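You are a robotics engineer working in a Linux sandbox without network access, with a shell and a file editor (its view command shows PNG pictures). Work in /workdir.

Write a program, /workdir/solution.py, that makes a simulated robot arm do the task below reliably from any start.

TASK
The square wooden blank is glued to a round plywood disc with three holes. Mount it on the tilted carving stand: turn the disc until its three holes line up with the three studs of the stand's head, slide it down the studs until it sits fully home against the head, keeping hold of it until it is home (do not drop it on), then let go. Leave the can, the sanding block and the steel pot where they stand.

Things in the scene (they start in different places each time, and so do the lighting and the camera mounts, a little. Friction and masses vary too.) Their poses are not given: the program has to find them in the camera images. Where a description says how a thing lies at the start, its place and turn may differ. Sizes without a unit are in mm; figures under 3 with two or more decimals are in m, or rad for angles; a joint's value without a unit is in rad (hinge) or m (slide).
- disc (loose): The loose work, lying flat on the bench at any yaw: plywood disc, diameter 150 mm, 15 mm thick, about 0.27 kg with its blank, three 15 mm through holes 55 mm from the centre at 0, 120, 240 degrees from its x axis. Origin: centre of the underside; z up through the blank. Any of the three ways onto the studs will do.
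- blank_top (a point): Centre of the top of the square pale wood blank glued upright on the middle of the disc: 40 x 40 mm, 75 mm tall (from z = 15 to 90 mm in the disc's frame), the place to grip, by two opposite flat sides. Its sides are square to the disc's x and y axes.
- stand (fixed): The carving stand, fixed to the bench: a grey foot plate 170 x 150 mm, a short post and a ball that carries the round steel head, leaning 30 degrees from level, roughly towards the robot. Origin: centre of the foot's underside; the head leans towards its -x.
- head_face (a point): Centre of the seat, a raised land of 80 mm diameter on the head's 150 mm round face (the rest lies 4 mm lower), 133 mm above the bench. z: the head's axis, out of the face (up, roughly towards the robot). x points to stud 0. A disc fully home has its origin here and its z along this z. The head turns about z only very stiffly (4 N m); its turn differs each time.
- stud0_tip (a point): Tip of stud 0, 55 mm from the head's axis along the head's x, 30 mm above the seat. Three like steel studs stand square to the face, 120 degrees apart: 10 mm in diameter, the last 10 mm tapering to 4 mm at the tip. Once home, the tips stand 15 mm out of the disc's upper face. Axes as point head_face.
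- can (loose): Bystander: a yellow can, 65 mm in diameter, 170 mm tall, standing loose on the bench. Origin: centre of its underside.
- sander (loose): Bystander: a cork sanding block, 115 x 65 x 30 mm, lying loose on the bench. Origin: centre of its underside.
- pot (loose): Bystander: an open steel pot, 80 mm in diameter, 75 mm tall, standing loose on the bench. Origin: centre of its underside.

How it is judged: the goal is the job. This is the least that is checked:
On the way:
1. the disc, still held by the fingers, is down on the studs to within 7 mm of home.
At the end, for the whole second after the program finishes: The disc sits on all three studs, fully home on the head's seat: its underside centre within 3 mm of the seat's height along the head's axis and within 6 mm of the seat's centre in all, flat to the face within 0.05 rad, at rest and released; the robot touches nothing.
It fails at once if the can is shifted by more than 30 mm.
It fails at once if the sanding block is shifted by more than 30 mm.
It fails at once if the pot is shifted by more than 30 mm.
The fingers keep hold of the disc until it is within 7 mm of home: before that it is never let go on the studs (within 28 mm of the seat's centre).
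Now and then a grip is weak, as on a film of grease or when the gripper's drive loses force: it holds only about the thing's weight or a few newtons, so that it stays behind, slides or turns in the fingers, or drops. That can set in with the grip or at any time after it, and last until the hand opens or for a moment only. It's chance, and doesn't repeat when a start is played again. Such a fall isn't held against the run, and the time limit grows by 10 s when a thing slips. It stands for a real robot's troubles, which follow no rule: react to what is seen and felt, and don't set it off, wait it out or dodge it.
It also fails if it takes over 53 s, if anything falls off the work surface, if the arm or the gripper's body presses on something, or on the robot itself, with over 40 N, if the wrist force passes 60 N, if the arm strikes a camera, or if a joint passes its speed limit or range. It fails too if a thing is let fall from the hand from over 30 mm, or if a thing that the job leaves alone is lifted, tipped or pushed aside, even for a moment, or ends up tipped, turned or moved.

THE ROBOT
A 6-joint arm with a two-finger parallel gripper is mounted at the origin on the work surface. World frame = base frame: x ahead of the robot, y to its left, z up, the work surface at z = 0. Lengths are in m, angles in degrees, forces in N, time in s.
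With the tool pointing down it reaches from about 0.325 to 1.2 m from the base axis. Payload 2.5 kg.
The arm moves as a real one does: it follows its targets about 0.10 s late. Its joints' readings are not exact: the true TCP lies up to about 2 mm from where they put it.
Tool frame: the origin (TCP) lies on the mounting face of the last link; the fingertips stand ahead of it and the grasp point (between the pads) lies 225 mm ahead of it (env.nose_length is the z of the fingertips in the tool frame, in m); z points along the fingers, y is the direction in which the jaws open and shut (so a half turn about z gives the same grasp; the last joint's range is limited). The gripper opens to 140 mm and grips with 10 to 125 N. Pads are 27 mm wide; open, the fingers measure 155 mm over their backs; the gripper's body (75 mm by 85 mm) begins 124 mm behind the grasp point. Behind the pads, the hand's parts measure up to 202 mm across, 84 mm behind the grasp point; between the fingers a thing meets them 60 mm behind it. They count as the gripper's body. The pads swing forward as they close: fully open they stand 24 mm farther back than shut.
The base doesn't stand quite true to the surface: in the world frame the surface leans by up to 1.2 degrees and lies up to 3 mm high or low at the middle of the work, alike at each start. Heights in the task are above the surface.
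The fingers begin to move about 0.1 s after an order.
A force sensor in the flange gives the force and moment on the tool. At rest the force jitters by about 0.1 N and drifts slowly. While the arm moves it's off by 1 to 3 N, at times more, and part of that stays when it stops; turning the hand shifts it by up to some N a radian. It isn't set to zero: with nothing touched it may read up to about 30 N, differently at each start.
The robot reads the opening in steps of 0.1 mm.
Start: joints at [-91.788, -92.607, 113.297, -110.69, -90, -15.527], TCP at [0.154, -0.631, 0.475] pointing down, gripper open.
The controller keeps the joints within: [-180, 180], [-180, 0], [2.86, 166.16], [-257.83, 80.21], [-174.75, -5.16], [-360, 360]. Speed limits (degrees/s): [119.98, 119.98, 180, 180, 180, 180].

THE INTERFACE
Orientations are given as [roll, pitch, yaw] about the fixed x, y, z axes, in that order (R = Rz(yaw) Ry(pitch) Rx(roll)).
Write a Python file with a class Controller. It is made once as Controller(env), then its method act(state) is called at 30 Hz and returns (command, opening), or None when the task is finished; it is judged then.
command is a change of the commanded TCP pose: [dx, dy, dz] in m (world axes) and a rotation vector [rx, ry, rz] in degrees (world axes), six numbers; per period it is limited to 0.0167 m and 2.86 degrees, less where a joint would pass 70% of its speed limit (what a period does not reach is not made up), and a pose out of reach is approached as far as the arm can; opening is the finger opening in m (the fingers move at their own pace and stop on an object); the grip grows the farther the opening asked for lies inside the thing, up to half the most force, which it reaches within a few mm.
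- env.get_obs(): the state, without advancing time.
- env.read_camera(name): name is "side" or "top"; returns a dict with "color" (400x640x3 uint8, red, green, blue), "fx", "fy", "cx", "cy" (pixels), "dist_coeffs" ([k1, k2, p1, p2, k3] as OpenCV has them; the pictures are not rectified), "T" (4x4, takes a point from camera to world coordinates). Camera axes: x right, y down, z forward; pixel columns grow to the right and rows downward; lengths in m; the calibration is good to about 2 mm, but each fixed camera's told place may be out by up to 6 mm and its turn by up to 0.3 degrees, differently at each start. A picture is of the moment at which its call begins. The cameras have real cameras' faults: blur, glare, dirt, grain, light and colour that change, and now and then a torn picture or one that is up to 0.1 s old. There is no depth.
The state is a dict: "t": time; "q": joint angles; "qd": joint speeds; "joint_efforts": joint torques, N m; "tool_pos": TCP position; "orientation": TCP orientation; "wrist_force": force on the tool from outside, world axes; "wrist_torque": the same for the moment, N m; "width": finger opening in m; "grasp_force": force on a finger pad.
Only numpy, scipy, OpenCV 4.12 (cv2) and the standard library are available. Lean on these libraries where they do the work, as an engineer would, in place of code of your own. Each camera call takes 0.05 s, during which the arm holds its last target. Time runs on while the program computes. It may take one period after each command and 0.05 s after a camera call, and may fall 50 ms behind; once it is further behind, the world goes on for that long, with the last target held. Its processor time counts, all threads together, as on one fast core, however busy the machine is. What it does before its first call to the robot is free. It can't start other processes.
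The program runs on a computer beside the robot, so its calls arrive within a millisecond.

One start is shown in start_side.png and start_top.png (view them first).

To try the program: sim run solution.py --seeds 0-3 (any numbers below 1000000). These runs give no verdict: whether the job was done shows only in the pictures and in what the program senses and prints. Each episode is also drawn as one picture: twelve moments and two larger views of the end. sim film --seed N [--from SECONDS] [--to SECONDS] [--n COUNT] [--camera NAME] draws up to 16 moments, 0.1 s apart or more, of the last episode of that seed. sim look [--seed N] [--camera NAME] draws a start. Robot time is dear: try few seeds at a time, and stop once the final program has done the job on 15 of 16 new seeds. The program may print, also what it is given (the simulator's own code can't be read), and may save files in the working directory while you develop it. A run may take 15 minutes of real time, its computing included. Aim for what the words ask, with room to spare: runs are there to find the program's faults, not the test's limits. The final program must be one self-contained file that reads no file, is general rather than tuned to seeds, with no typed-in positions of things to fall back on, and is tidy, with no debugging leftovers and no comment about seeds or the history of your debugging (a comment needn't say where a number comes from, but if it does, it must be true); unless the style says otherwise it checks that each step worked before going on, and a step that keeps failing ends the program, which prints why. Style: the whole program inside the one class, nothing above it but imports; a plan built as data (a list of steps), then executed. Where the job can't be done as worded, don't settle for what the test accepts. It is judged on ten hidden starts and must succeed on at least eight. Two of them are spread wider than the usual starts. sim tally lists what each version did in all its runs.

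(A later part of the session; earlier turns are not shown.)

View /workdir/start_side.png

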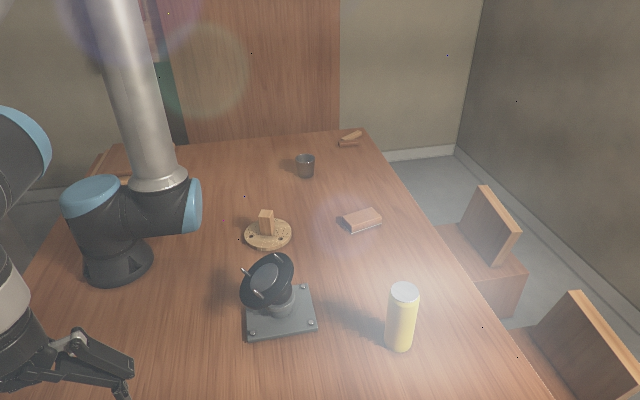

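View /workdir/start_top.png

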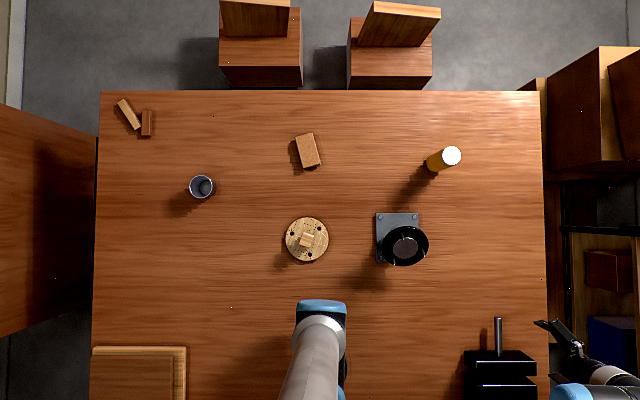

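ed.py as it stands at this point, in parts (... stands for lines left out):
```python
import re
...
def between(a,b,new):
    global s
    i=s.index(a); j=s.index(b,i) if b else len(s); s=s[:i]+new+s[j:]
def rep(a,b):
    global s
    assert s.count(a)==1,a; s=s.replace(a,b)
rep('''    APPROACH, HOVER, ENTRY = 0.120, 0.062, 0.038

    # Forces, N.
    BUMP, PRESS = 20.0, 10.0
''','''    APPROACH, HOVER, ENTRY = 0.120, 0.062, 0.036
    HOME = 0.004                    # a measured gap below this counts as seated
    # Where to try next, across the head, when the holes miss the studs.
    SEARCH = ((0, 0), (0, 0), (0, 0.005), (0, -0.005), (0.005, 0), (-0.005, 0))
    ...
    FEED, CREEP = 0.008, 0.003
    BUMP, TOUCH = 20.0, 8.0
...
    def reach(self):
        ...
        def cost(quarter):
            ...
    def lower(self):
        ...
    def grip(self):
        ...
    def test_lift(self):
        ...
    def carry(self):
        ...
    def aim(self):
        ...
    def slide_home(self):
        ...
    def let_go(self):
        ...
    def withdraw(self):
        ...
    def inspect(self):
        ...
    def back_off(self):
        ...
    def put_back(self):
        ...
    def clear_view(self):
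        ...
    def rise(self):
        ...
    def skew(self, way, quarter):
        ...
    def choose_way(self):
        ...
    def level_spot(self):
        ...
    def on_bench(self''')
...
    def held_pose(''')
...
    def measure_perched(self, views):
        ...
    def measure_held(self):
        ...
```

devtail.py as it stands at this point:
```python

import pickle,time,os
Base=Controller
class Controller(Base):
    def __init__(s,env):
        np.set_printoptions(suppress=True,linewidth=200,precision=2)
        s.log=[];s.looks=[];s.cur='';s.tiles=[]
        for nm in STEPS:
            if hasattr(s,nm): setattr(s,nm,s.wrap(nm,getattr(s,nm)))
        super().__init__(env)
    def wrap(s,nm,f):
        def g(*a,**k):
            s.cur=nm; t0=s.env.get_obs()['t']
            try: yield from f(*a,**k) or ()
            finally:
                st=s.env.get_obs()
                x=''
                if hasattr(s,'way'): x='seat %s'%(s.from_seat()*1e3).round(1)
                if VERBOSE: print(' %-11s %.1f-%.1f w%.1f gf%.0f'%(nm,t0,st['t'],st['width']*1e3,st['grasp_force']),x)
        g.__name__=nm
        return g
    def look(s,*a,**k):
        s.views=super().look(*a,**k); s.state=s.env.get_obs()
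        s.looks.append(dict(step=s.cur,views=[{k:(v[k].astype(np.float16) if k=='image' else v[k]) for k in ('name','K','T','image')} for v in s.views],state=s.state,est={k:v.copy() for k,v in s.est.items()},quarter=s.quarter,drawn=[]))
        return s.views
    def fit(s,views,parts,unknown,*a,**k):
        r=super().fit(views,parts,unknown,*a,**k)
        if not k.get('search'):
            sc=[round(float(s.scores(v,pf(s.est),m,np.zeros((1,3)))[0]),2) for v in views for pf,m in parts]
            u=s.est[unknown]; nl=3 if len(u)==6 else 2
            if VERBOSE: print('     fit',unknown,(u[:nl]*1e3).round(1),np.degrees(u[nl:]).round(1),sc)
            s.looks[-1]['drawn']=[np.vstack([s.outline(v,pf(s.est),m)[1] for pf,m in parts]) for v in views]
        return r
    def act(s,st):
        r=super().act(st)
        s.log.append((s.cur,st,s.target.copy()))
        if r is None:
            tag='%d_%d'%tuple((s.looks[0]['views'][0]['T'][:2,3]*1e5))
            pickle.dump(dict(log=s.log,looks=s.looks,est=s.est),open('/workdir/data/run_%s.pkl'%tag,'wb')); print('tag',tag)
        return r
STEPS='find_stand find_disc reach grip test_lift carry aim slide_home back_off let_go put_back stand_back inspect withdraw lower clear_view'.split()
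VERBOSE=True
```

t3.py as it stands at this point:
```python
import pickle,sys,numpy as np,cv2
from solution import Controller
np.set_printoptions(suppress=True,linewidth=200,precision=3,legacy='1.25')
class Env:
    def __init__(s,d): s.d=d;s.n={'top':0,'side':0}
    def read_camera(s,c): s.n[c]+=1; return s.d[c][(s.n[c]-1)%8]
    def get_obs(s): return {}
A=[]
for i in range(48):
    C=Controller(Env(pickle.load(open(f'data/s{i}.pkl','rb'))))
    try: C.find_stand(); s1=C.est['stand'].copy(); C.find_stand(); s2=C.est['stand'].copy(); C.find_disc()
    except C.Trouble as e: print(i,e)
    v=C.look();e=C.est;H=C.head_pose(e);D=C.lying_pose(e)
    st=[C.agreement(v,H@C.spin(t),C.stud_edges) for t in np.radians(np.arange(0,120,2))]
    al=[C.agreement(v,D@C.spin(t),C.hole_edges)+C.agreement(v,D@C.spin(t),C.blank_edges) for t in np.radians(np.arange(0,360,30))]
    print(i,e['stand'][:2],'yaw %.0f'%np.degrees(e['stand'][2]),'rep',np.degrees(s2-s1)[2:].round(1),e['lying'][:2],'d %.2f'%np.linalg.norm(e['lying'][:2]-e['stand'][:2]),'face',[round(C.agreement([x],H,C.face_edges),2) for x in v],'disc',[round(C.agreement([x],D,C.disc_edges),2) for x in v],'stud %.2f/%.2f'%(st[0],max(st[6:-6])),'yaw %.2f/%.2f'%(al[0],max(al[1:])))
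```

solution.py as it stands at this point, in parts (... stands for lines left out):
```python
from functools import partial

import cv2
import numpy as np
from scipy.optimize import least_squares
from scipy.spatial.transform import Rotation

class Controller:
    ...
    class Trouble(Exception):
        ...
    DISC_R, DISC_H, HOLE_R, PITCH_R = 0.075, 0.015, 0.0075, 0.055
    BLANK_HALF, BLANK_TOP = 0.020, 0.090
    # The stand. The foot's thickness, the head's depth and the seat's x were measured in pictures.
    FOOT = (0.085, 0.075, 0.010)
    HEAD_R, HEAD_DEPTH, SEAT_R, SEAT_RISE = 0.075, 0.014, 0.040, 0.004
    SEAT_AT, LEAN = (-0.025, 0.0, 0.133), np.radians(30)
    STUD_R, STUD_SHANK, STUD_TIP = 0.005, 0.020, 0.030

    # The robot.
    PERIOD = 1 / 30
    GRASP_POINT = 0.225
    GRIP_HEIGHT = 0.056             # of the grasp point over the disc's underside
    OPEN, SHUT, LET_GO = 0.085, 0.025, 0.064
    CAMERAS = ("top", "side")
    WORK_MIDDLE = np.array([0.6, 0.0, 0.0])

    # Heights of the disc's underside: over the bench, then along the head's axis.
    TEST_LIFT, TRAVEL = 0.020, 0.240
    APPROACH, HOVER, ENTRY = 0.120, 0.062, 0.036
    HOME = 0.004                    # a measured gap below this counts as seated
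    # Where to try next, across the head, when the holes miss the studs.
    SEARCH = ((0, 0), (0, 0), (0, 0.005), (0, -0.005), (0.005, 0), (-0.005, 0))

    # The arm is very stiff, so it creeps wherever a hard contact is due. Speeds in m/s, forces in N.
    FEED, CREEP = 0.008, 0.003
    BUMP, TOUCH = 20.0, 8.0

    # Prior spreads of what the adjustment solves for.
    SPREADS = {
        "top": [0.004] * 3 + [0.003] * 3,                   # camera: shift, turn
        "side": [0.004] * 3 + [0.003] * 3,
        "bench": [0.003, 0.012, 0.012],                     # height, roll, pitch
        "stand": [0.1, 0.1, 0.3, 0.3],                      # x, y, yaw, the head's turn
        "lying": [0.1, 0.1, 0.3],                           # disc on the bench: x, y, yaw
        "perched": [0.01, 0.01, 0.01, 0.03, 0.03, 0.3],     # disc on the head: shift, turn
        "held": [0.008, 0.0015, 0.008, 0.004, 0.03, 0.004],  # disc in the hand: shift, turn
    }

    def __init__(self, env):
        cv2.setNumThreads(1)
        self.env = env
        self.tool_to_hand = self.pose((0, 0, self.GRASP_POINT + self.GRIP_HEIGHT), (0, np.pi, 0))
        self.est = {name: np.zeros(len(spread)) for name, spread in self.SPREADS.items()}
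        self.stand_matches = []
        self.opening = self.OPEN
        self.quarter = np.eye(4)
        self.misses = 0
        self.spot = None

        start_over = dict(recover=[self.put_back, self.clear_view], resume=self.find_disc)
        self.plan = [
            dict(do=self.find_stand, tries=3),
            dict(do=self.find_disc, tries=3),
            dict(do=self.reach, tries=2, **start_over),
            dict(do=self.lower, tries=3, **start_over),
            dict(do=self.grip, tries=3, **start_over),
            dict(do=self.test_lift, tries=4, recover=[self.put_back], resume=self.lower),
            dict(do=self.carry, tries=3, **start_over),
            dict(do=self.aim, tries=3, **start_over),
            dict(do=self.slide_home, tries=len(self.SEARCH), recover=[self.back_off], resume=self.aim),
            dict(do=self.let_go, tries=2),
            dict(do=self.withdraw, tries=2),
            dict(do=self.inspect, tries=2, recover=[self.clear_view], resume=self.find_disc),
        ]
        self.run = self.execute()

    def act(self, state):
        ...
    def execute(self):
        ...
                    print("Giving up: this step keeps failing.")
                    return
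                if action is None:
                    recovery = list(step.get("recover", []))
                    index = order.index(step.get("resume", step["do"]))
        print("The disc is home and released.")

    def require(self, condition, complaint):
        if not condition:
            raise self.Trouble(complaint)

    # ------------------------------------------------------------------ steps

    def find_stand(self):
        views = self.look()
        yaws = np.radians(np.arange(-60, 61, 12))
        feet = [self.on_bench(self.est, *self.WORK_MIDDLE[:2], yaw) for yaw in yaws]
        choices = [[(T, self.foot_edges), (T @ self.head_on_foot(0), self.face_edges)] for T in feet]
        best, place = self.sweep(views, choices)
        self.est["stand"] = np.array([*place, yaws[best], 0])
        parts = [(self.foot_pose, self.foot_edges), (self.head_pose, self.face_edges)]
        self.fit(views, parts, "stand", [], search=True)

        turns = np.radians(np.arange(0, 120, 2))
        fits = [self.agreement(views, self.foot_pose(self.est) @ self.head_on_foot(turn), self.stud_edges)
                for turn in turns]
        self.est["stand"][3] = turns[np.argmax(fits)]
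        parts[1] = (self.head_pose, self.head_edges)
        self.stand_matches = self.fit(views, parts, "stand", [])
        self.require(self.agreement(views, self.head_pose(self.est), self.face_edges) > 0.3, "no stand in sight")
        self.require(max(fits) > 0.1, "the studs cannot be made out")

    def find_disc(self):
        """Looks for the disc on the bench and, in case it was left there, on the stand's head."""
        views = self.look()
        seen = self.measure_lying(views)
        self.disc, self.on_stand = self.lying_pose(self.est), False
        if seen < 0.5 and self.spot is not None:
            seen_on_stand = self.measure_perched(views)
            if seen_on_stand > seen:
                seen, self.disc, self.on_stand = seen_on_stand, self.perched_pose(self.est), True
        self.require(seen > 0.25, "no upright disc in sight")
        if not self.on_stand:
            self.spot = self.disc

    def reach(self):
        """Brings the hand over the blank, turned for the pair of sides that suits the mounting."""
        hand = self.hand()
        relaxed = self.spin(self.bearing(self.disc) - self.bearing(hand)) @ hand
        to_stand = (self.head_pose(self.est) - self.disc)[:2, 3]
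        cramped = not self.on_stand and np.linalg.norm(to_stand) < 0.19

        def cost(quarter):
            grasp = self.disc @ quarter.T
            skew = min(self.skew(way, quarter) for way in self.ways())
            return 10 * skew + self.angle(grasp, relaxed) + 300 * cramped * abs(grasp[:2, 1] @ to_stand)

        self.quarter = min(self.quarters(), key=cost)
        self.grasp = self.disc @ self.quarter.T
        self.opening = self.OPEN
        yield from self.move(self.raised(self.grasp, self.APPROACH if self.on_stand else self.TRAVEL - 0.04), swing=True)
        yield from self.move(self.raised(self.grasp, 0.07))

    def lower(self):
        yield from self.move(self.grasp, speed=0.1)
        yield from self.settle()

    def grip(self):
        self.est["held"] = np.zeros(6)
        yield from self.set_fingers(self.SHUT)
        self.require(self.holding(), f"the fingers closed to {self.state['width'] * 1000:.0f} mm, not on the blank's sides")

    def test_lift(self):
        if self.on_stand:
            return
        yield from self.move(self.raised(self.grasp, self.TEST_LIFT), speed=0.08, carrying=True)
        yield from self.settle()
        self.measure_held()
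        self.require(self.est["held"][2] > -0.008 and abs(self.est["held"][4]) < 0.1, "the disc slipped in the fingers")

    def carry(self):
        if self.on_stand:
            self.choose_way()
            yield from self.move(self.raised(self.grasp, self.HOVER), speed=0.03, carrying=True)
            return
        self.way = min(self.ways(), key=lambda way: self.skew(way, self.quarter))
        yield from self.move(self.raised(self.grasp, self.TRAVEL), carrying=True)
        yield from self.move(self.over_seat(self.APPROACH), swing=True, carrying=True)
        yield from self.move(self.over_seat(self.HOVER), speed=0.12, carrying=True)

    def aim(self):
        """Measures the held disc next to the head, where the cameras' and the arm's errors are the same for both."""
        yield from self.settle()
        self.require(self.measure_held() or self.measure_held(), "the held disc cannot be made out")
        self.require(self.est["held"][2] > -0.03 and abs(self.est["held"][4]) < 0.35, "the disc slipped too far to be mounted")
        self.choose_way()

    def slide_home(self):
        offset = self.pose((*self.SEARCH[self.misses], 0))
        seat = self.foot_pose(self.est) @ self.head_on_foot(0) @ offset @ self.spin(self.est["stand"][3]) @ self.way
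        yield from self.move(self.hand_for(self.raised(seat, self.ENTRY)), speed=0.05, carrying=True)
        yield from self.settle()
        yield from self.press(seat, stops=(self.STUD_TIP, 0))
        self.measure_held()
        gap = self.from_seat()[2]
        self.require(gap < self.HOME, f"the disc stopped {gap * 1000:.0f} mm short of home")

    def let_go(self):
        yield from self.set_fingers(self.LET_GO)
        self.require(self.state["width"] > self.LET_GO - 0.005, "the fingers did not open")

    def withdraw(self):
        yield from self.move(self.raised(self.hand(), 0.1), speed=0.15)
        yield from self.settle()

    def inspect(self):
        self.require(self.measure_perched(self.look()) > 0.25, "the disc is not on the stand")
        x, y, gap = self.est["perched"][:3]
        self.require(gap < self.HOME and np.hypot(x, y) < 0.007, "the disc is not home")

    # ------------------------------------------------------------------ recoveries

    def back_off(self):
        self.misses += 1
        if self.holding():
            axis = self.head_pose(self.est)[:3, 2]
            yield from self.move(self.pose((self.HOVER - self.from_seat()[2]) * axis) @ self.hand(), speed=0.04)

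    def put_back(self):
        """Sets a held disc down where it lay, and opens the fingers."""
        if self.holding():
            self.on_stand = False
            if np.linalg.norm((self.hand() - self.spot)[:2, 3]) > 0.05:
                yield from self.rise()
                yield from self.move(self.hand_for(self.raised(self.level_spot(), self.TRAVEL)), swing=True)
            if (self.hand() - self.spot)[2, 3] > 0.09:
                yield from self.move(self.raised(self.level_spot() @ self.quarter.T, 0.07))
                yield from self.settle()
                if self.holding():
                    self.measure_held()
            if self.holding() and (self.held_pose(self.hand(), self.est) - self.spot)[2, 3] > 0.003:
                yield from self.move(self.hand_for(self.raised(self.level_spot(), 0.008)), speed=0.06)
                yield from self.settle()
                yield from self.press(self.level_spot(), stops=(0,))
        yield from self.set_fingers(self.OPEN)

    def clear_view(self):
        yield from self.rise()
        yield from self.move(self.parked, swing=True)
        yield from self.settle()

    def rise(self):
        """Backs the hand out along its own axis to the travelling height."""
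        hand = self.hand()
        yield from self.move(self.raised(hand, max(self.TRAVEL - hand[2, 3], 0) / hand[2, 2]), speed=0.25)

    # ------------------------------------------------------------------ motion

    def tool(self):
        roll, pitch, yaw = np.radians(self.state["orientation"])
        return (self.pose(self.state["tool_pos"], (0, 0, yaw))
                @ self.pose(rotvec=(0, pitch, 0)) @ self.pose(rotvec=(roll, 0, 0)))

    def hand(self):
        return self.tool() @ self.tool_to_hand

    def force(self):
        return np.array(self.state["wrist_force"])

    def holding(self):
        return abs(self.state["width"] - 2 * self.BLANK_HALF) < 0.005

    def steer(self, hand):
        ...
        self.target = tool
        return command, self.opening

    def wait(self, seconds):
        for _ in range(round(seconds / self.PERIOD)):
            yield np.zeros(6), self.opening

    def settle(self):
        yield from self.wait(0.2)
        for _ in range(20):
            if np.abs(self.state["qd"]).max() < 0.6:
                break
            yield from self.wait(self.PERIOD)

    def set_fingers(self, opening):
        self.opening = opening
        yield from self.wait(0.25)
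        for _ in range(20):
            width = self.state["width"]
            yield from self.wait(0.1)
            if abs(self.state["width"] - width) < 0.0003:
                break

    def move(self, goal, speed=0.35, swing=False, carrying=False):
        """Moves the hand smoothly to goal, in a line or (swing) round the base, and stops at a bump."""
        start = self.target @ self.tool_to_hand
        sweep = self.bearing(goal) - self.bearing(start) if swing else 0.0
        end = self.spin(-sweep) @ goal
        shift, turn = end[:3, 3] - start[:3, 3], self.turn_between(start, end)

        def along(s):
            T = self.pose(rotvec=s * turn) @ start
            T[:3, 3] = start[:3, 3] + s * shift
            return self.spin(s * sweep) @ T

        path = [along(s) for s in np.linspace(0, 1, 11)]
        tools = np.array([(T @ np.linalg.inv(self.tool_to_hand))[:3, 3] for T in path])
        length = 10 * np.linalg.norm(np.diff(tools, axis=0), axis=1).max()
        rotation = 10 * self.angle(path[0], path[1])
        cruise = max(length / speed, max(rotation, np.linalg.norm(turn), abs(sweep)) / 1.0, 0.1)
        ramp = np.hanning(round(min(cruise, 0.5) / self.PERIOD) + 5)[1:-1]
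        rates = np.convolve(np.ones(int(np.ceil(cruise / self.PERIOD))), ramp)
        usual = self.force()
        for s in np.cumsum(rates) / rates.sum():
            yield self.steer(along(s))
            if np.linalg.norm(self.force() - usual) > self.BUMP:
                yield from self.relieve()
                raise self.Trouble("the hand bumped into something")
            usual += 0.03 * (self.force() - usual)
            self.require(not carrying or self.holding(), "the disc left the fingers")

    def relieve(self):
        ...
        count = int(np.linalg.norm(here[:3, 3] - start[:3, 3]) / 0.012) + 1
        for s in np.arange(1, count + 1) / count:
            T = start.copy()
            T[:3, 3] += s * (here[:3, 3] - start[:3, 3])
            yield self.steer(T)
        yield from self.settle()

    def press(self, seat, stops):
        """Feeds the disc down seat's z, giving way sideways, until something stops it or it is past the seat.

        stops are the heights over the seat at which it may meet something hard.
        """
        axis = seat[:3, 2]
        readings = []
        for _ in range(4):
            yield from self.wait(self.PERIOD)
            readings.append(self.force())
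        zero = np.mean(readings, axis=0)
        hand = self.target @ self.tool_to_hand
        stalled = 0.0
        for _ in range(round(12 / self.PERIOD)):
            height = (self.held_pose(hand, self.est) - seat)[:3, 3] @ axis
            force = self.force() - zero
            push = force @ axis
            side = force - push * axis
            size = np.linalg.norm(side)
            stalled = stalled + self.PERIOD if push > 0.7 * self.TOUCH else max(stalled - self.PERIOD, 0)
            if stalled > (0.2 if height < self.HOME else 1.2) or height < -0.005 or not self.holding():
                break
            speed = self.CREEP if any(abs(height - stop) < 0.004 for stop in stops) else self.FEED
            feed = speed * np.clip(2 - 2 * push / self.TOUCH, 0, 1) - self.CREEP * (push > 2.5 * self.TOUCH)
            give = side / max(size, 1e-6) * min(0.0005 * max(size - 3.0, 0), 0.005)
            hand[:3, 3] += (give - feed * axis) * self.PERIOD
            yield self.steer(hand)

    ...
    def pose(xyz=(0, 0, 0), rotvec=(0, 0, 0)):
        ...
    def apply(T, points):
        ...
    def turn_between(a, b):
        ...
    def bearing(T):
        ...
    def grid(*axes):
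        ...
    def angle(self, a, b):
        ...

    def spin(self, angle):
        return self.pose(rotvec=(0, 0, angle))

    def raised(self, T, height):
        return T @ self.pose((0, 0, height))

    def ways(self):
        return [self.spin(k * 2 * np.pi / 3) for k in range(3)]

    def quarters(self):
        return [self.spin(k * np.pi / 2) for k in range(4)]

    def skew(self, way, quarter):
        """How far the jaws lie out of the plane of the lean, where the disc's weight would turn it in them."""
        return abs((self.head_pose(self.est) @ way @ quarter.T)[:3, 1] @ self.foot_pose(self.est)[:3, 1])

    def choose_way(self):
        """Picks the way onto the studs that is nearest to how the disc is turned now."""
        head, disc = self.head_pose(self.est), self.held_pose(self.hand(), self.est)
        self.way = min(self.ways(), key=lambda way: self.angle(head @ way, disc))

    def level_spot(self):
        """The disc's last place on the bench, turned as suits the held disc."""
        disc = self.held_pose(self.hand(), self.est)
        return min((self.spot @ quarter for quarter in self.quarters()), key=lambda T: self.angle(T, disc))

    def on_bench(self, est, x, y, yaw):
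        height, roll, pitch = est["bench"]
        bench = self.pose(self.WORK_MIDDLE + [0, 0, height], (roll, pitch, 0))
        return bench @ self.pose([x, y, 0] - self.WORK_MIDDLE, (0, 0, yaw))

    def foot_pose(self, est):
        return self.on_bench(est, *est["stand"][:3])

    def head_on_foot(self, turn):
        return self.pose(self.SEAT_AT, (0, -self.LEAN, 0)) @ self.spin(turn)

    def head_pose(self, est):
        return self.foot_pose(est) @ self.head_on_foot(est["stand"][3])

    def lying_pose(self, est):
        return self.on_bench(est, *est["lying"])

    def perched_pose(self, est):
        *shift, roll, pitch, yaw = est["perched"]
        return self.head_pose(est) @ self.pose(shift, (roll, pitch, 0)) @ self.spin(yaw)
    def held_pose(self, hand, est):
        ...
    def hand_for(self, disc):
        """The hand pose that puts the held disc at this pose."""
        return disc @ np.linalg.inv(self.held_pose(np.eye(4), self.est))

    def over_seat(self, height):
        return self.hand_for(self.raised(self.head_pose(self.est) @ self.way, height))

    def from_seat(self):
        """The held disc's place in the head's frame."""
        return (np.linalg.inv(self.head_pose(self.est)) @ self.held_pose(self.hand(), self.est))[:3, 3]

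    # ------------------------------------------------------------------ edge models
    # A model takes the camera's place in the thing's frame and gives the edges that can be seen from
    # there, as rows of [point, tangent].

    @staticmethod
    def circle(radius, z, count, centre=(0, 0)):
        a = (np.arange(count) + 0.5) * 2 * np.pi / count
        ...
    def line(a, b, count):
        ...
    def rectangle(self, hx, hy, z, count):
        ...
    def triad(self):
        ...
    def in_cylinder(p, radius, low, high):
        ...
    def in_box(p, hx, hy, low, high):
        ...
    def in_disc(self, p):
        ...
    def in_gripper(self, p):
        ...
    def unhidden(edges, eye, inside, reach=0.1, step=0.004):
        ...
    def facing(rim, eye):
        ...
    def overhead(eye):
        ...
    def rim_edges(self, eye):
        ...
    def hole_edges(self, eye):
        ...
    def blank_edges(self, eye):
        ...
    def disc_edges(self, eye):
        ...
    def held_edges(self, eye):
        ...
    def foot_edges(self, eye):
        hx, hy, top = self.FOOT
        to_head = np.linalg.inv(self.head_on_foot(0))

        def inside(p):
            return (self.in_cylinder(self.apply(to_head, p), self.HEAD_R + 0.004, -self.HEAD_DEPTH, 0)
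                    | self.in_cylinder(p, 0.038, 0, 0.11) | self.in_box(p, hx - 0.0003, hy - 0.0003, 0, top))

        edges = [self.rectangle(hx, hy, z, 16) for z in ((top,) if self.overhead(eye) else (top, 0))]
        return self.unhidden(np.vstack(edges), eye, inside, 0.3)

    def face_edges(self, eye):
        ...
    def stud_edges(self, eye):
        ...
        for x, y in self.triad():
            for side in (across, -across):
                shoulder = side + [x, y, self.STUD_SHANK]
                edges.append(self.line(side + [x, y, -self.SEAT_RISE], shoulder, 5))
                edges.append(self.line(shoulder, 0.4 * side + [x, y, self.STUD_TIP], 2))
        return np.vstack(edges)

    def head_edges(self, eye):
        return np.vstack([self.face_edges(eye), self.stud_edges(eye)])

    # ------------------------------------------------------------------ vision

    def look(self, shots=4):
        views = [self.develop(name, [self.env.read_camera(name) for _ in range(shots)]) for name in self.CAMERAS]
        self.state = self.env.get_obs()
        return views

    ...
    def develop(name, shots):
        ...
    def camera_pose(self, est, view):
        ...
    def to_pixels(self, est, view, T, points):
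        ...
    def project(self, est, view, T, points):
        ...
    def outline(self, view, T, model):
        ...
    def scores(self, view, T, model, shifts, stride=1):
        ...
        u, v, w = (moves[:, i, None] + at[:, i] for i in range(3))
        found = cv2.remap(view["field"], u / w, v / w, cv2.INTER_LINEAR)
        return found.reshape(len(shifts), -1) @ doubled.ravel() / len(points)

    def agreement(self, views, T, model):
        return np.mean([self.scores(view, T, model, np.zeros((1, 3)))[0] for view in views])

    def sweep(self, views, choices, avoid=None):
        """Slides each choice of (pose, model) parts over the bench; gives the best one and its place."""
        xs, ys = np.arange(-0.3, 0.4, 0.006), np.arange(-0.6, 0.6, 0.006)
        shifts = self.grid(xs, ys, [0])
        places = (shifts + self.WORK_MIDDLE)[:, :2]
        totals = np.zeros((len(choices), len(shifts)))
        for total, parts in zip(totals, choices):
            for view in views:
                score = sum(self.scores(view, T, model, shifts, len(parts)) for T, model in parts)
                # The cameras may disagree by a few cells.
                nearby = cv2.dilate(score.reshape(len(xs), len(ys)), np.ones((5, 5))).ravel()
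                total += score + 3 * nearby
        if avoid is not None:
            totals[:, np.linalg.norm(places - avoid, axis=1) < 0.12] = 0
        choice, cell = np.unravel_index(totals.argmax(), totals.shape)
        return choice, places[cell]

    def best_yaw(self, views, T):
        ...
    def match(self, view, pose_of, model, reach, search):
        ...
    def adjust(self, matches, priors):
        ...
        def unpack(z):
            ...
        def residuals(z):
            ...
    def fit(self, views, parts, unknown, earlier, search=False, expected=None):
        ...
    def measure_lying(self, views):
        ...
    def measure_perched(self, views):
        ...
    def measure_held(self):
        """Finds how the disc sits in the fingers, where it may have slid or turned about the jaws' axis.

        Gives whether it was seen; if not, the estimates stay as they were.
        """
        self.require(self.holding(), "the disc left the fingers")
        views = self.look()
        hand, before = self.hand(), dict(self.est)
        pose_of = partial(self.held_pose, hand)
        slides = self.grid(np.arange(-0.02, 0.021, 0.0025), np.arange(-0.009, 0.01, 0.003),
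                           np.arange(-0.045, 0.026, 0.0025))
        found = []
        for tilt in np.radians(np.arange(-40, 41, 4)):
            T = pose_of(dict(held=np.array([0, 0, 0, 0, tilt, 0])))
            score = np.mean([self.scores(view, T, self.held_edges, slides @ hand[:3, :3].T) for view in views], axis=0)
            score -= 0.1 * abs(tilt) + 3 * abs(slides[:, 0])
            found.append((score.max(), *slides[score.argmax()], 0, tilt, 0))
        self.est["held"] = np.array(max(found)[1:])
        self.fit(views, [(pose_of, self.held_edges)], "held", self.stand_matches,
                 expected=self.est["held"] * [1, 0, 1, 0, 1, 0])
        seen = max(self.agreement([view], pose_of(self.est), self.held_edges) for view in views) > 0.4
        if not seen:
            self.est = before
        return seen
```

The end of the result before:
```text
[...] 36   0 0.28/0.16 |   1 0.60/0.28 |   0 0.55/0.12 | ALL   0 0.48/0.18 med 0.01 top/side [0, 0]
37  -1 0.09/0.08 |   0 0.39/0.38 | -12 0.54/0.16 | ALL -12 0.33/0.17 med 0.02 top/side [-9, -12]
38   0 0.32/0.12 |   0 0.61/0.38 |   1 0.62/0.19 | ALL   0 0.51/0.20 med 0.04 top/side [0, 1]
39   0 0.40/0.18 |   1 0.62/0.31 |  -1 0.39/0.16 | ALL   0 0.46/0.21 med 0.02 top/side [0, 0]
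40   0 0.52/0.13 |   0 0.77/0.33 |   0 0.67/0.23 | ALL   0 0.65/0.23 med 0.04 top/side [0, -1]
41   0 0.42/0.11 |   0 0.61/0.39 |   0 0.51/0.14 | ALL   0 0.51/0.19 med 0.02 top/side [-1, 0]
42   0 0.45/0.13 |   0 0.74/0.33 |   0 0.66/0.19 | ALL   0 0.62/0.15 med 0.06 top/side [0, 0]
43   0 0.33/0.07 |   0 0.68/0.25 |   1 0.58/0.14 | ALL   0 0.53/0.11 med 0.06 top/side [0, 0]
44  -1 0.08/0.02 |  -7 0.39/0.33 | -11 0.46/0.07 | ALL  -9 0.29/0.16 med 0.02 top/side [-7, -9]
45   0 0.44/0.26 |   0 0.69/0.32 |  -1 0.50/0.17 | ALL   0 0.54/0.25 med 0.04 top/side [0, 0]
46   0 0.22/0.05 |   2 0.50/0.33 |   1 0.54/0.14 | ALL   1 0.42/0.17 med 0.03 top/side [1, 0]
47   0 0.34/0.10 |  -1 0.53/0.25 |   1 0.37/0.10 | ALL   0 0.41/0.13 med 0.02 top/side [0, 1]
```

```bash
cd /workdir; cat > t6.py <<'E'
import numpy as np,pickle,glob
from scipy.optimize import least_squares
from solution import Controller
np.set_printoptions(suppress=True,linewidth=200,precision=3,legacy='1.25')
R=np.load('R.npy').mean(1)
for w in ([1,0,1],[1,.5,1],[1,1,1],[1,.5,1.5]):
    S=np.einsum('ijk,j->ik',R,w)/sum(w);k=S.argmax(1);r=np.array([np.roll(s,-a) for s,a in zip(S,k)])
    print(w,((k+60)%120-60)[[1,29,37,44,46]],np.sort(r[:,0]-r[:,9:-9].max(1))[:5],np.sort(r[:,0])[:4])
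def fk(q,p):
    d=[p[0],0,0,p[3],p[4],p[5]];a=[0,-p[1],-p[2],0,0,0];al=np.array([1,0,0,1,-1,0])*np.pi/2
    T=np.diag([-1.,-1,1,1]);O=[]
    for i in range(6):
        c,s,ca,sa=np.cos(q[i]),np.sin(q[i]),np.cos(al[i]),np.sin(al[i])
        T=T@np.array([[c,-s*ca,s*sa,a[i]*c],[s,c*ca,-c*sa,a[i]*s],[0,sa,ca,d[i]],[0,0,0,1]]);O.append(T[:3,3])
    return T
L=[l[1] for f in glob.glob('data/run_*') for l in pickle.load(open(f,'rb'))['log'][::60]]
f=least_squares(lambda p:np.concatenate([fk(np.radians(s['q']),p)[:3,3]-s['tool_pos'] for s in L]),[.18,.61,.57,.17,.12,.117]);p=f.x;print(p,abs(f.fun).max())
C=Controller(None)
for x,y,yaw in [(.441,-.072,-3),(.448,-.164,11),(.441,-.189,14),(.513,-.048,-13),(.499,.083,16),(.44,0,0),(.44,.1,15),(.42,-.1,10),(.42,.2,20)]:
    C.est['stand']=np.array([x,y,np.radians(yaw),0]);o=[]
    q=np.radians([-20,-110,140,-130,-90,0])
    for h in (0,.04,.062,.1,.12):
        G=C.raised(C.head_pose(C.est),h)@np.linalg.inv(C.tool_to_hand)
        f=least_squares(lambda q:(fk(q,p)-G)[:3,2:].ravel(),q);q=f.x
        o.append('%s%s r%.3f'%(np.degrees(q[:5]).round().astype(int),'' if f.cost<1e-8 else 'X',np.linalg.norm((G[:3,3]-p[5]*G[:3,2])[:2])))
    print(x,y,yaw,*o)
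E
python3 t6.py
```

```text
[1, 0, 1] [  0   1 -12 -10   1] [0.185 0.186 0.193 0.212 0.218] [0.245 0.265 0.269 0.27 ]
[1, 0.5, 1] [  0   1 -12 -10   1] [0.145 0.188 0.193 0.195 0.214] [0.269 0.29  0.296 0.322]
[1, 1, 1] [  0   1 -12  -9   1] [0.126 0.161 0.172 0.186 0.213] [0.285 0.304 0.315 0.331]
[1, 0.5, 1.5] [  0   1 -12 -10   1] [0.179 0.191 0.211 0.218 0.227] [0.297 0.3   0.31  0.321]
[0.181 0.613 0.571 0.174 0.12  0.117] 4.84179363269277e-12
0.441 -0.072 -3 [ -66 -152  154 -107  -64] r0.226 [ -74 -159  150  -92  -62] r0.206 [ -80 -162  147  -83  -61] r0.196 [ -98 -167  141  -61  -60] r0.177 [-110 -169  137  -48  -61]X r0.168
0.448 -0.164 11 [ -77 -133  149 -108  -60] r0.308 [ -81 -136  145  -98  -60] r0.296 [ -84 -138  143  -93  -60] r0.290 [ -89 -140  140  -84  -60] r0.281 [ -91 -141  138  -80  -61] r0.276
0.441 -0.189 14 [ -79 -128  147 -107  -60] r0.331 [ -83 -132  144  -98  -60] r0.321 [ -86 -133  142  -93  -60] r0.317 [ -90 -135  138  -86  -61] r0.310 [ -92 -136  137  -82  -61] r0.306
0.513 -0.048 -13 [ -36 -129  154 -142  -79] r0.295 [ -38 -136  151 -133  -78] r0.276 [ -39 -140  150 -128  -77] r0.265 [ -42 -145  147 -119  -76] r0.247 [ -43 -148  146 -115  -75] r0.237
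0.499 0.083 16 [ -33 -134  153 -130  -68] r0.285 [ -38 -141  150 -118  -66] r0.265 [ -40 -144  149 -112  -65] r0.254 [ -46 -149  145 -102  -64] r0.236 [ -49 -151  144  -96  -63] r0.226
0.44 0 0 [ -54 -155  155 -109  -66] r0.216 [ -62 -162  151  -93  -64] r0.196 [ -70 -166  148  -83  -62] r0.185 [ -90 -172  141  -59  -60]X r0.166 [ -90 -171  139  -58  -60]X r0.156
0.44 0.1 15 [ -39 -151  155 -113  -66] r0.228 [ -47 -158  151  -98  -64] r0.208 [ -52 -161  148  -90  -63] r0.197 [ -68 -168  142  -69  -60] r0.178 [ -81 -170  138  -55  -60]X r0.168
0.42 -0.1 10 [ -81 -148  151  -92  -60] r0.243 [ -88 -152  147  -81  -60] r0.229 [ -92 -153  144  -75  -61] r0.222 [-100 -154  140  -65  -62] r0.211 [-105 -155  138  -59  -63] r0.205
0.42 0.2 20 [ -15 -144  156 -127  -73] r0.243 [ -20 -152  153 -115  -71] r0.224 [ -23 -155  151 -108  -70] r0.213 [ -30 -161  147  -96  -67] r0.194 [ -37 -164  144  -88  -65] r0.185
```

```bash
cd /workdir; cat > ed2.py <<'E'
exec(open('ed.py').read().split("rep('''    APPROACH")[0])
between("    # The robot.","    # Where to try",'''    # The robot.
    PERIOD = 1 / 30
    GRASP_POINT = 0.225
    WRIST_LENGTH, WRIST_OFFSET = 0.117, 0.174   # wrist centre: behind the TCP, and beside the arm's plane
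    GRIP_HEIGHT = 0.056                         # of the grasp point over the disc's underside
    OPEN, SHUT, LET_GO = 0.085, 0.025, 0.064
    TURN_RATE, BASE_RATE = 1.3, 1.1
    CAMERAS = ("top", "side")
    WORK_MIDDLE = np.array([0.6, 0.0, 0.0])     # of the area that is searched

    # Heights of the disc's underside: over the bench, then along the head's axis.
    TEST_LIFT, TRAVEL = 0.020, 0.240
    CLEAR, HOVER, ENTRY = 0.065, 0.050, 0.037
    HOME = 0.0045                               # a measured gap below this counts as seated
''')
rep("    FEED, CREEP = 0.008, 0.003\n    BUMP, TOUCH = 20.0, 8.0","    FEED, CREEP = 0.009, 0.003\n    BUMP, TOUCH, FIRM_GRIP = 20.0, 8.0, 45.0")
rep('''"stand": [0.1, 0.1, 0.3, 0.3],                      # x, y, yaw, the head's turn''','''"stand": [0.1, 0.1, 0.3],                           # x, y, yaw''')
between("        self.stand_matches = []","    def require(",'''        self.stand_matches = []     # the stand's edges as first seen, part of every later adjustment
        self.head_turn = 0.0
        self.quarter = np.eye(4)    # the disc's turn in the hand
        self.way = np.eye(4)        # the disc's turn on the head
        self.grasp = None           # the hand's pose round the blank
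        self.spot = None            # the last such pose on the bench
        self.on_stand = False
        self.misses = 0
        self.opening = self.OPEN

        self.start_over = dict(recover=[self.open_up, self.clear_view], resume=self.find_disc)
        grip_again = dict(recover=[self.put_back], resume=self.lower)
        self.plan = [
            dict(do=self.find_stand, tries=3),
            dict(do=self.find_disc, tries=3),
            dict(do=self.reach, tries=2, **self.start_over),
            dict(do=self.lower, tries=2, **self.start_over),
            dict(do=self.grip, tries=3, **self.start_over),
            dict(do=self.test_lift, tries=6, **grip_again),
            dict(do=self.lift, tries=4, **grip_again),
            dict(do=self.carry, tries=3, **grip_again),
            dict(do=self.aim, tries=3, **grip_again),
            dict(do=self.slide_home, tries=len(self.SEARCH), recover=[self.back_off], resume=self.aim),
            dict(do=self.let_go, tries=2),
            dict(do=self.clear_stand, tries=2),
            dict(do=self.inspect, tries=2, **self.start_over),
        ]
        self.run = self.execute()

    def act(self, state):
        self.state = state
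        return next(self.run, None)

    def execute(self):
        """Works through the plan. After a failed step its recovery is run, and the plan resumes where it says."""
        self.target, self.parked = self.tool(), self.hand()
        order = [step["do"] for step in self.plan]
        queue, failures = list(self.plan), Counter()
        while queue:
            step = queue.pop(0)
            name = step["do"].__name__
            try:
                yield from step["do"]() or ()
            except self.Trouble as trouble:
                print(f"{self.env.get_obs()['t']:.1f} s, {name}: {trouble}")
                failures[name] += 1
                if failures[name] >= step["tries"]:
                    print(f"Giving up: {name} keeps failing.")
                    return
                queue = [dict(do=action, tries=3, **self.start_over) for action in step.get("recover", [])]
                queue += self.plan[order.index(step.get("resume", step["do"])):]
        print("The disc is home and released.")

''')
rep("from functools","from collections import Counter\nfrom functools")
between('''        self.est["stand"] = np.array([*place''',"    def find_disc",'''        self.est["stand"] = np.array([*place, yaws[best]])
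        parts = [(self.foot_pose, self.foot_edges), (self.face_pose, self.face_edges)]
        self.fit(views, parts, "stand", [], search=True)
        self.stand_matches = self.fit(views, parts, "stand", [])
        face = self.face_pose(self.est)
        self.require(self.agreement(views, face, self.face_edges) > 0.3, "no stand in sight")

        # The studs show by their outlines and by the glints on their tips.
        turns = np.radians(np.arange(0, 120, 1.0))
        heads = [face @ self.spin(turn) for turn in turns]
        fits = [self.agreement(views, head, self.stud_edges) for head in heads] + self.glints(views, heads)
        self.head_turn = turns[fits.argmax()]
        self.require(fits.max() > 0.2, "the studs cannot be made out")

''')
rep("(T @ self.head_on_foot(0), self.face_edges)","(T @ self.face_on_foot(), self.face_edges)")
rep("np.linalg.inv(self.head_on_foot(0))","np.linalg.inv(self.face_on_foot())")
between("    def head_on_foot","    def lying_pose",'''    def face_on_foot(self):
        return self.pose(self.SEAT_AT, (0, -self.LEAN, 0))

    def face_pose(self, est):
        return self.foot_pose(est) @ self.face_on_foot()

    def head_pose(self, est):
        return self.face_pose(est) @ self.spin(self.head_turn)

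''')
between("    def head_edges","    # ------------------------------------------------------------------ vision","")
rep('''        if not self.on_stand:
            self.spot = self.disc
''','')
between('''        self.opening = self.OPEN
        yield from self.move(self.raised(self.grasp, self.APP''',"    def lower",'''        if not self.on_stand:
            self.spot = self.grasp
        over_blank = self.raised(self.grasp, self.CLEAR)
        yield from self.move(self.aloft(over_blank), swing=True)
        yield from self.settle()
        yield from self.move(over_blank)

''')
between("    def test_lift","    # ------------------------------------------------------------------ motion",'''    def test_lift(self):
        if self.on_stand:
            return
        yield from self.move(self.raised(self.grasp, self.TEST_LIFT), speed=0.08, watch=self.check_held)
        yield from self.settle()
        self.measure_held()
        self.require(self.est["held"][2] > -0.008 and abs(self.est["held"][4]) < 0.1, "the disc slipped in the fingers")
        self.check_firm()

    def lift(self):
        if self.on_stand:
            yield from self.move(self.raised(self.grasp, self.HOVER), speed=0.02, watch=self.check_held)
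        else:
            yield from self.move(self.aloft(self.grasp), speed=0.3, watch=self.check_firm)

    def carry(self):
        if not self.on_stand:
            self.way = min(self.ways(), key=lambda way: self.skew(way, self.quarter))
            yield from self.move(self.aloft(self.over_seat(self.HOVER)), swing=True, watch=self.check_held)
        yield from self.sight_disc()
        yield from self.move(self.over_seat(self.HOVER), speed=0.1, watch=self.check_held)

    def aim(self):
        """Measures the held disc next to the head, where the cameras' and the arm's errors are the same for both."""
        yield from self.sight_disc()

    def slide_home(self):
        offset = self.pose((*self.SEARCH[self.misses], 0))
        seat = self.face_pose(self.est) @ offset @ self.spin(self.head_turn) @ self.way
        yield from self.move(self.hand_for(self.raised(seat, self.ENTRY)), speed=0.04, watch=self.check_held)
        yield from self.press(seat, stops=(self.STUD_TIP, 0))
        self.measure_held()
        gap = self.from_seat(self.held_pose(self.hand(), self.est))[2]
        self.require(gap < self.HOME, f"the disc stopped {gap * 1000:.0f} mm short of home")

    def let_go(self):
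        yield from self.set_fingers(self.LET_GO)
        self.require(self.state["width"] > self.LET_GO - 0.005, "the fingers did not open")

    def clear_stand(self):
        """Rises to the travelling height; close over the head, along its axis first."""
        x, y, height = self.from_seat(self.hand())
        if np.hypot(x, y) < self.HEAD_R and -self.CLEAR < height < self.CLEAR:
            yield from self.move(self.raised(self.hand(), self.CLEAR - height), speed=0.12)
        yield from self.move(self.aloft(self.commanded()), speed=0.25)
        yield from self.settle()

    def inspect(self):
        self.require(self.measure_perched(self.look()) > 0.25, "the disc is not on the stand")
        x, y, gap = self.est["perched"][:3]
        self.require(gap < self.HOME and np.hypot(x, y) < 0.007, "the disc is not home")

    def sight_disc(self):
        yield from self.settle()
        self.require(self.measure_held() or self.measure_held(), "the held disc cannot be made out")
        slide, tilt = self.est["held"][[2, 4]]
        self.require(slide > -0.04 and abs(tilt) < 0.35, "the disc slipped too far to be mounted")
        head, disc = self.head_pose(self.est), self.held_pose(self.hand(), self.est)
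        self.way = min(self.ways(), key=lambda way: self.angle(head @ way, disc))

    # ------------------------------------------------------------------ recoveries

    def back_off(self):
        self.misses += 1
        self.check_held()
        rise = self.HOVER - self.from_seat(self.held_pose(self.hand(), self.est))[2]
        yield from self.move(self.pose(rise * self.head_pose(self.est)[:3, 2]) @ self.commanded(), speed=0.04)

    def put_back(self):
        """Sets the disc down where it was picked from the bench, and opens the fingers."""
        self.check_held()
        place = self.spot @ self.quarter
        if np.linalg.norm((self.hand() - place)[:2, 3]) > 0.05:
            yield from self.clear_stand()
            yield from self.move(self.aloft(self.spot), swing=True, watch=self.check_held)
        if (self.commanded() - place)[2, 3] > 1.1 * self.TEST_LIFT:
            height = min((self.commanded() - place)[2, 3], self.CLEAR)
            yield from self.move(self.raised(self.spot, height), speed=0.25, watch=self.check_held)
            yield from self.settle()
            self.measure_held()
        if (self.held_pose(self.hand(), self.est) - place)[2, 3] > 0.006:
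            yield from self.move(self.hand_for(self.raised(place, 0.006)), speed=0.06, watch=self.check_held)
            yield from self.press(place, stops=(0,))
        yield from self.open_up()
        self.grasp, self.on_stand = self.spot, False

    def open_up(self):
        yield from self.set_fingers(self.OPEN)

    def clear_view(self):
        yield from self.clear_stand()
        yield from self.move(self.parked, swing=True)
        yield from self.settle()

''')
rep('''        self.require(self.holding(), f"the fingers closed to {self.state['width'] * 1000:.0f} mm, not on the blank's sides")''',
'''        width = self.state["width"]
        self.require(abs(width - 2 * self.BLANK_HALF) < 0.005,
                     f"the fingers closed to {width * 1000:.0f} mm, not on the blank's sides")''')
between("    def force(self)","    def steer",'''    def commanded(self):
        return self.target @ self.tool_to_hand

    def force(self):
        return np.array(self.state["wrist_force"])

    def check_held(self):
        self.require(self.state["width"] > self.SHUT + 0.005, "the disc is not in the fingers")

    def check_firm(self):
        self.check_held()
        self.require(self.state["grasp_force"] > self.FIRM_GRIP, "the grip has gone weak")

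''')
rep('''    def settle(self):
''','''    def settle(self):
        """Waits for the arm to stop. If the arm's controller cut a move short, the target is taken from the arm."""
''')
rep('''            yield from self.wait(self.PERIOD)

    def set_fingers''','''            yield from self.wait(self.PERIOD)
        tool = self.tool()
        if np.linalg.norm((tool - self.target)[:3, 3]) > 0.003 or self.angle(tool, self.target) > 0.01:
            self.target = tool

    def set_fingers''')
between("    def move(self","    def press(",'''    def base_angle(self, hand):
        wrist = self.raised(hand, self.GRIP_HEIGHT + self.GRASP_POINT + self.WRIST_LENGTH)
        return self.bearing(wrist) - np.arcsin(min(self.WRIST_OFFSET / np.linalg.norm(wrist[:2, 3]), 1))

    def path(self, goal, speed, swing):
        """The hand's poses, one per period, on a line or (swing) an arc round the base to goal."""
        start = self.commanded()
        sweep = self.bearing(goal) - self.bearing(start) if swing else 0.0
        end = self.spin(-sweep) @ goal
        tilt = Rotation.align_vectors(end[:3, 2], start[:3, 2])[0].as_rotvec()
        roll = self.turn_between(self.pose(rotvec=tilt) @ start, end) @ end[:3, 2]

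        def along(s):
            T = self.pose(rotvec=s * tilt) @ start @ self.spin(s * roll)
            T[:3, 3] = (1 - s) * start[:3, 3] + s * end[:3, 3]
            return self.spin(s * sweep) @ T

        def duration(a, b):
            travel = np.linalg.norm(((b - a) @ np.linalg.inv(self.tool_to_hand))[:3, 3])
            base = abs(self.base_angle(b) - self.base_angle(a))
            return max(travel / speed, self.angle(a, b) / self.TURN_RATE, base / self.BASE_RATE, 0.005)

        # Paced by whichever limit binds, then smoothed in time.
        knots = np.linspace(0, 1, 21)
        poses = [along(s) for s in knots]
        times = np.cumsum([0] + [duration(a, b) for a, b in zip(poses, poses[1:])])
        progress = np.interp(np.arange(0, times[-1] + self.PERIOD, self.PERIOD), times, knots)
        ramp = np.hanning(round(min(times[-1], 0.5) / self.PERIOD) + 5)[1:-1]
        return [along(s) for s in np.cumsum(np.convolve(np.diff(progress), ramp / ramp.sum()))]

    def move(self, goal, speed=0.38, swing=False, watch=None):
        """Moves the hand to goal. At a bump it backs away; if watch complains it brakes."""
        poses = self.path(goal, speed, swing)
        usual = self.force()
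        for i, pose in enumerate(poses):
            yield self.steer(pose)
            if np.linalg.norm(self.force() - usual) > self.BUMP:
                for earlier in poses[max(i - 8, 0):i][::-1]:
                    yield self.steer(earlier)
                raise self.Trouble("the hand bumped into something")
            usual += 0.03 * (self.force() - usual)
            try:
                if watch:
                    watch()
            except self.Trouble:
                for later in poses[i + 1:i + 3]:
                    yield self.steer(later)
                    yield from self.wait(self.PERIOD)
                raise

''')
rep('''        readings = []
        for _ in range(4):''','''        yield from self.settle()
        readings = []
        for _ in range(3):''')
rep('''        hand = self.target @ self.tool_to_hand
        stalled''','''        hand = self.commanded()
        stalled''')
rep(''' or height < -0.005 or not self.holding():''',''' or height < -0.004:''')
rep("any(abs(height - stop) < 0.004 for stop in stops)","any(-0.002 < height - stop < 0.0045 for stop in stops)")
between("    def choose_way","    def on_bench","")
rep('''    def ways(self):''','''    def aloft(self, T):
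        return self.pose((0, 0, max(self.TRAVEL - T[2, 3], 0))) @ T

    def ways(self):''')
between("    def from_seat","    # ------------------------------------------------------------------ edge",'''    def from_seat(self, T):
        """T's origin in the head's frame."""
        return (np.linalg.inv(self.head_pose(self.est)) @ T)[:3, 3]

''')
rep('''    def sweep(self''','''    def glints(self, views, heads):
        """How clearly bright specks show at the studs' tips (0 to 1), for each pose of the head."""
        tips = np.array([[x, y, self.STUD_TIP - 0.0015] for x, y in self.triad()])
        strengths = []
        for view in views:
            grey = cv2.GaussianBlur(view["image"].mean(axis=2), (0, 0), 0.6)
            specks = np.maximum(grey - cv2.medianBlur(grey, 5), 0)
            pixels = np.array([self.project(self.est, view, head, tips) for head in heads], np.float32)
            found = cv2.remap(specks, pixels, None, cv2.INTER_LINEAR)
            strengths.append((found / (found + 25)).mean(axis=1))
        return np.mean(strengths, axis=0)

    def sweep(self''')
rep('''        self.require(self.holding(), "the disc left the fingers")
        views''','''        self.check_held()
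        views''')
rep("np.arange(-0.009, 0.01, 0.003)","np.arange(-0.015, 0.016, 0.003)")
rep("np.arange(-0.045, 0.026, 0.0025)","np.arange(-0.05, 0.026, 0.0025)")
rep("+ 3 * abs(slides[:, 0])","+ 3 * np.linalg.norm(slides[:, :2], axis=1)")
open('solution.py','w').write(s)
E
python3 ed2.py; sed -i "s/withdraw lower/lift clear_stand open_up lower/; s/s.from_seat()/s.from_seat(s.held_pose(s.hand(),s.est))/; s/if hasattr(s,'way')/if nm in ('carry','aim','slide_home','back_off')/" devtail.py; cat solution.py devtail.py > dev.py; sed -i 's/st=\[C.agreement(v,H@C.spin(t),C.stud_edges) for t in np.radians(np.arange(0,120,2))\]/hs=[H@C.spin(t) for t in np.radians(np.arange(0,120,2))];st=[C.agreement(v,h,C.stud_edges) for h in hs]+C.glints(v,hs)/' t3.py;  OMP_NUM_THREADS=1 python3 t3.py | awk '{print $1,$2,$3,$(NF-2),$NF}' | paste - - -; python3 - <<'E'
import pickle,glob,os
# which capture came from which seed is not recorded, so list the order they were saved in
print([ (i,round(os.path.getmtime(f'/workdir/data/s{i}.pkl')%1000,1)) for i in range(12,48)])
E
```

```text
0 [0.581 0.183] 1.09/0.19 1.20/0.81	1 [ 0.608 0.54/0.14 1.24/0.89	2 [ 0.514 0.74/0.09 0.82/0.62
3 [ 0.522 0.91/0.18 1.17/0.78	4 [0.505 0.169] 1.01/0.35 1.13/0.80	5 [0.555 0.228] 0.83/0.22 1.26/0.90
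6 [0.537 0.138] 0.98/0.30 1.22/0.80	7 [0.514 0.241] 1.12/0.39 1.18/0.86	8 [ 0.499 1.10/0.17 0.90/0.59
9 [ 0.448 0.78/0.18 1.08/0.85	10 [0.616 0.054] 0.77/0.09 1.21/0.89	11 [0.586 0.209] 1.05/0.29 0.86/0.68
12 [0.591 0.065] 1.20/0.45 1.29/0.89	13 [0.496 0.178] 0.75/0.21 1.35/0.90	14 [ 0.578 1.01/0.17 1.20/0.89
15 [ 0.441 0.94/0.21 0.91/0.57	16 [0.56 0.068] 1.07/0.10 1.31/0.81	17 [ 0.489 0.73/0.10 1.11/0.86
18 [0.58 0.177] 1.01/0.21 1.19/0.86	19 [0.634 0.271] 0.83/0.05 1.28/0.96	20 [0.518 0.249] 0.94/0.26 1.27/0.92
21 [ 0.443 0.93/0.17 1.09/0.84	22 [ 0.601 0.79/0.18 1.04/0.65	23 [0.487 0.216] 0.95/0.19 1.14/0.82
24 [ 0.584 0.84/0.20 1.16/0.71	25 [0.52 0.098] 0.75/0.11 1.11/0.85	26 [0.504 0.241] 1.15/0.37 1.13/0.75
27 [ 0.556 0.67/0.19 1.18/0.79	28 [0.634 0.107] 1.10/0.38 1.17/0.93	29 [0.453 0.322] 0.52/0.08 1.27/0.89
30 [ 0.559 0.82/0.10 1.06/0.80	31 [0.487 0.126] 1.18/0.16 1.30/0.92	32 [0.532 0.023] 0.77/0.14 1.21/0.90
33 [0.49 0.17] 0.91/0.31 1.11/0.79	34 [0.63 0.21] 0.56/0.04 1.22/0.87	35 [ 0.513 0.53/0.08 0.84/0.43
36 [0.66 0.231] 0.83/0.16 1.26/0.81	37 [ 0.658 0.62/0.12 1.18/0.79	38 [0.55 0.174] 0.92/0.19 1.31/0.91
39 [0.499 0.083] 0.78/0.32 1.34/0.88	40 [ 0.441 1.17/0.25 1.11/0.80	41 [ 0.471 0.92/0.20 1.01/0.74
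42 [ 0.513 1.09/0.16 1.18/0.81	43 [0.613 0.076] 0.90/0.12 1.17/0.85	44 [ 0.662 0.50/0.11 1.27/0.86
45 [0.475 0.224] 0.96/0.28 1.19/0.81	46 [ 0.576 0.74/0.16 1.24/0.81	47 [0.514 0.22 0.69/0.15 1.27/0.89
[(12, 329.5), (13, 329.8), (14, 329.9), (15, 330.1), (16, 336.9), (17, 336.9), (18, 337.0), (19, 337.5), (20, 344.0), (21, 344.1), (22, 344.3), (23, 344.9), (24, 350.9), (25, 351.1), (26, 351.1), (27, 351.9), (28, 357.4), (29, 357.7), (30, 358.1), (31, 359.2), (32, 364.4), (33, 364.6), (34, 365.6), (35, 366.0), (36, 371.6), (37, 371.7), (38, 372.7), (39, 373.0), (40, 378.2), (41, 378.4), (42, 379.1), (43, 380.1), (44, 384.5), (45, 385.2), (46, 385.8), (47, 386.7)]
```

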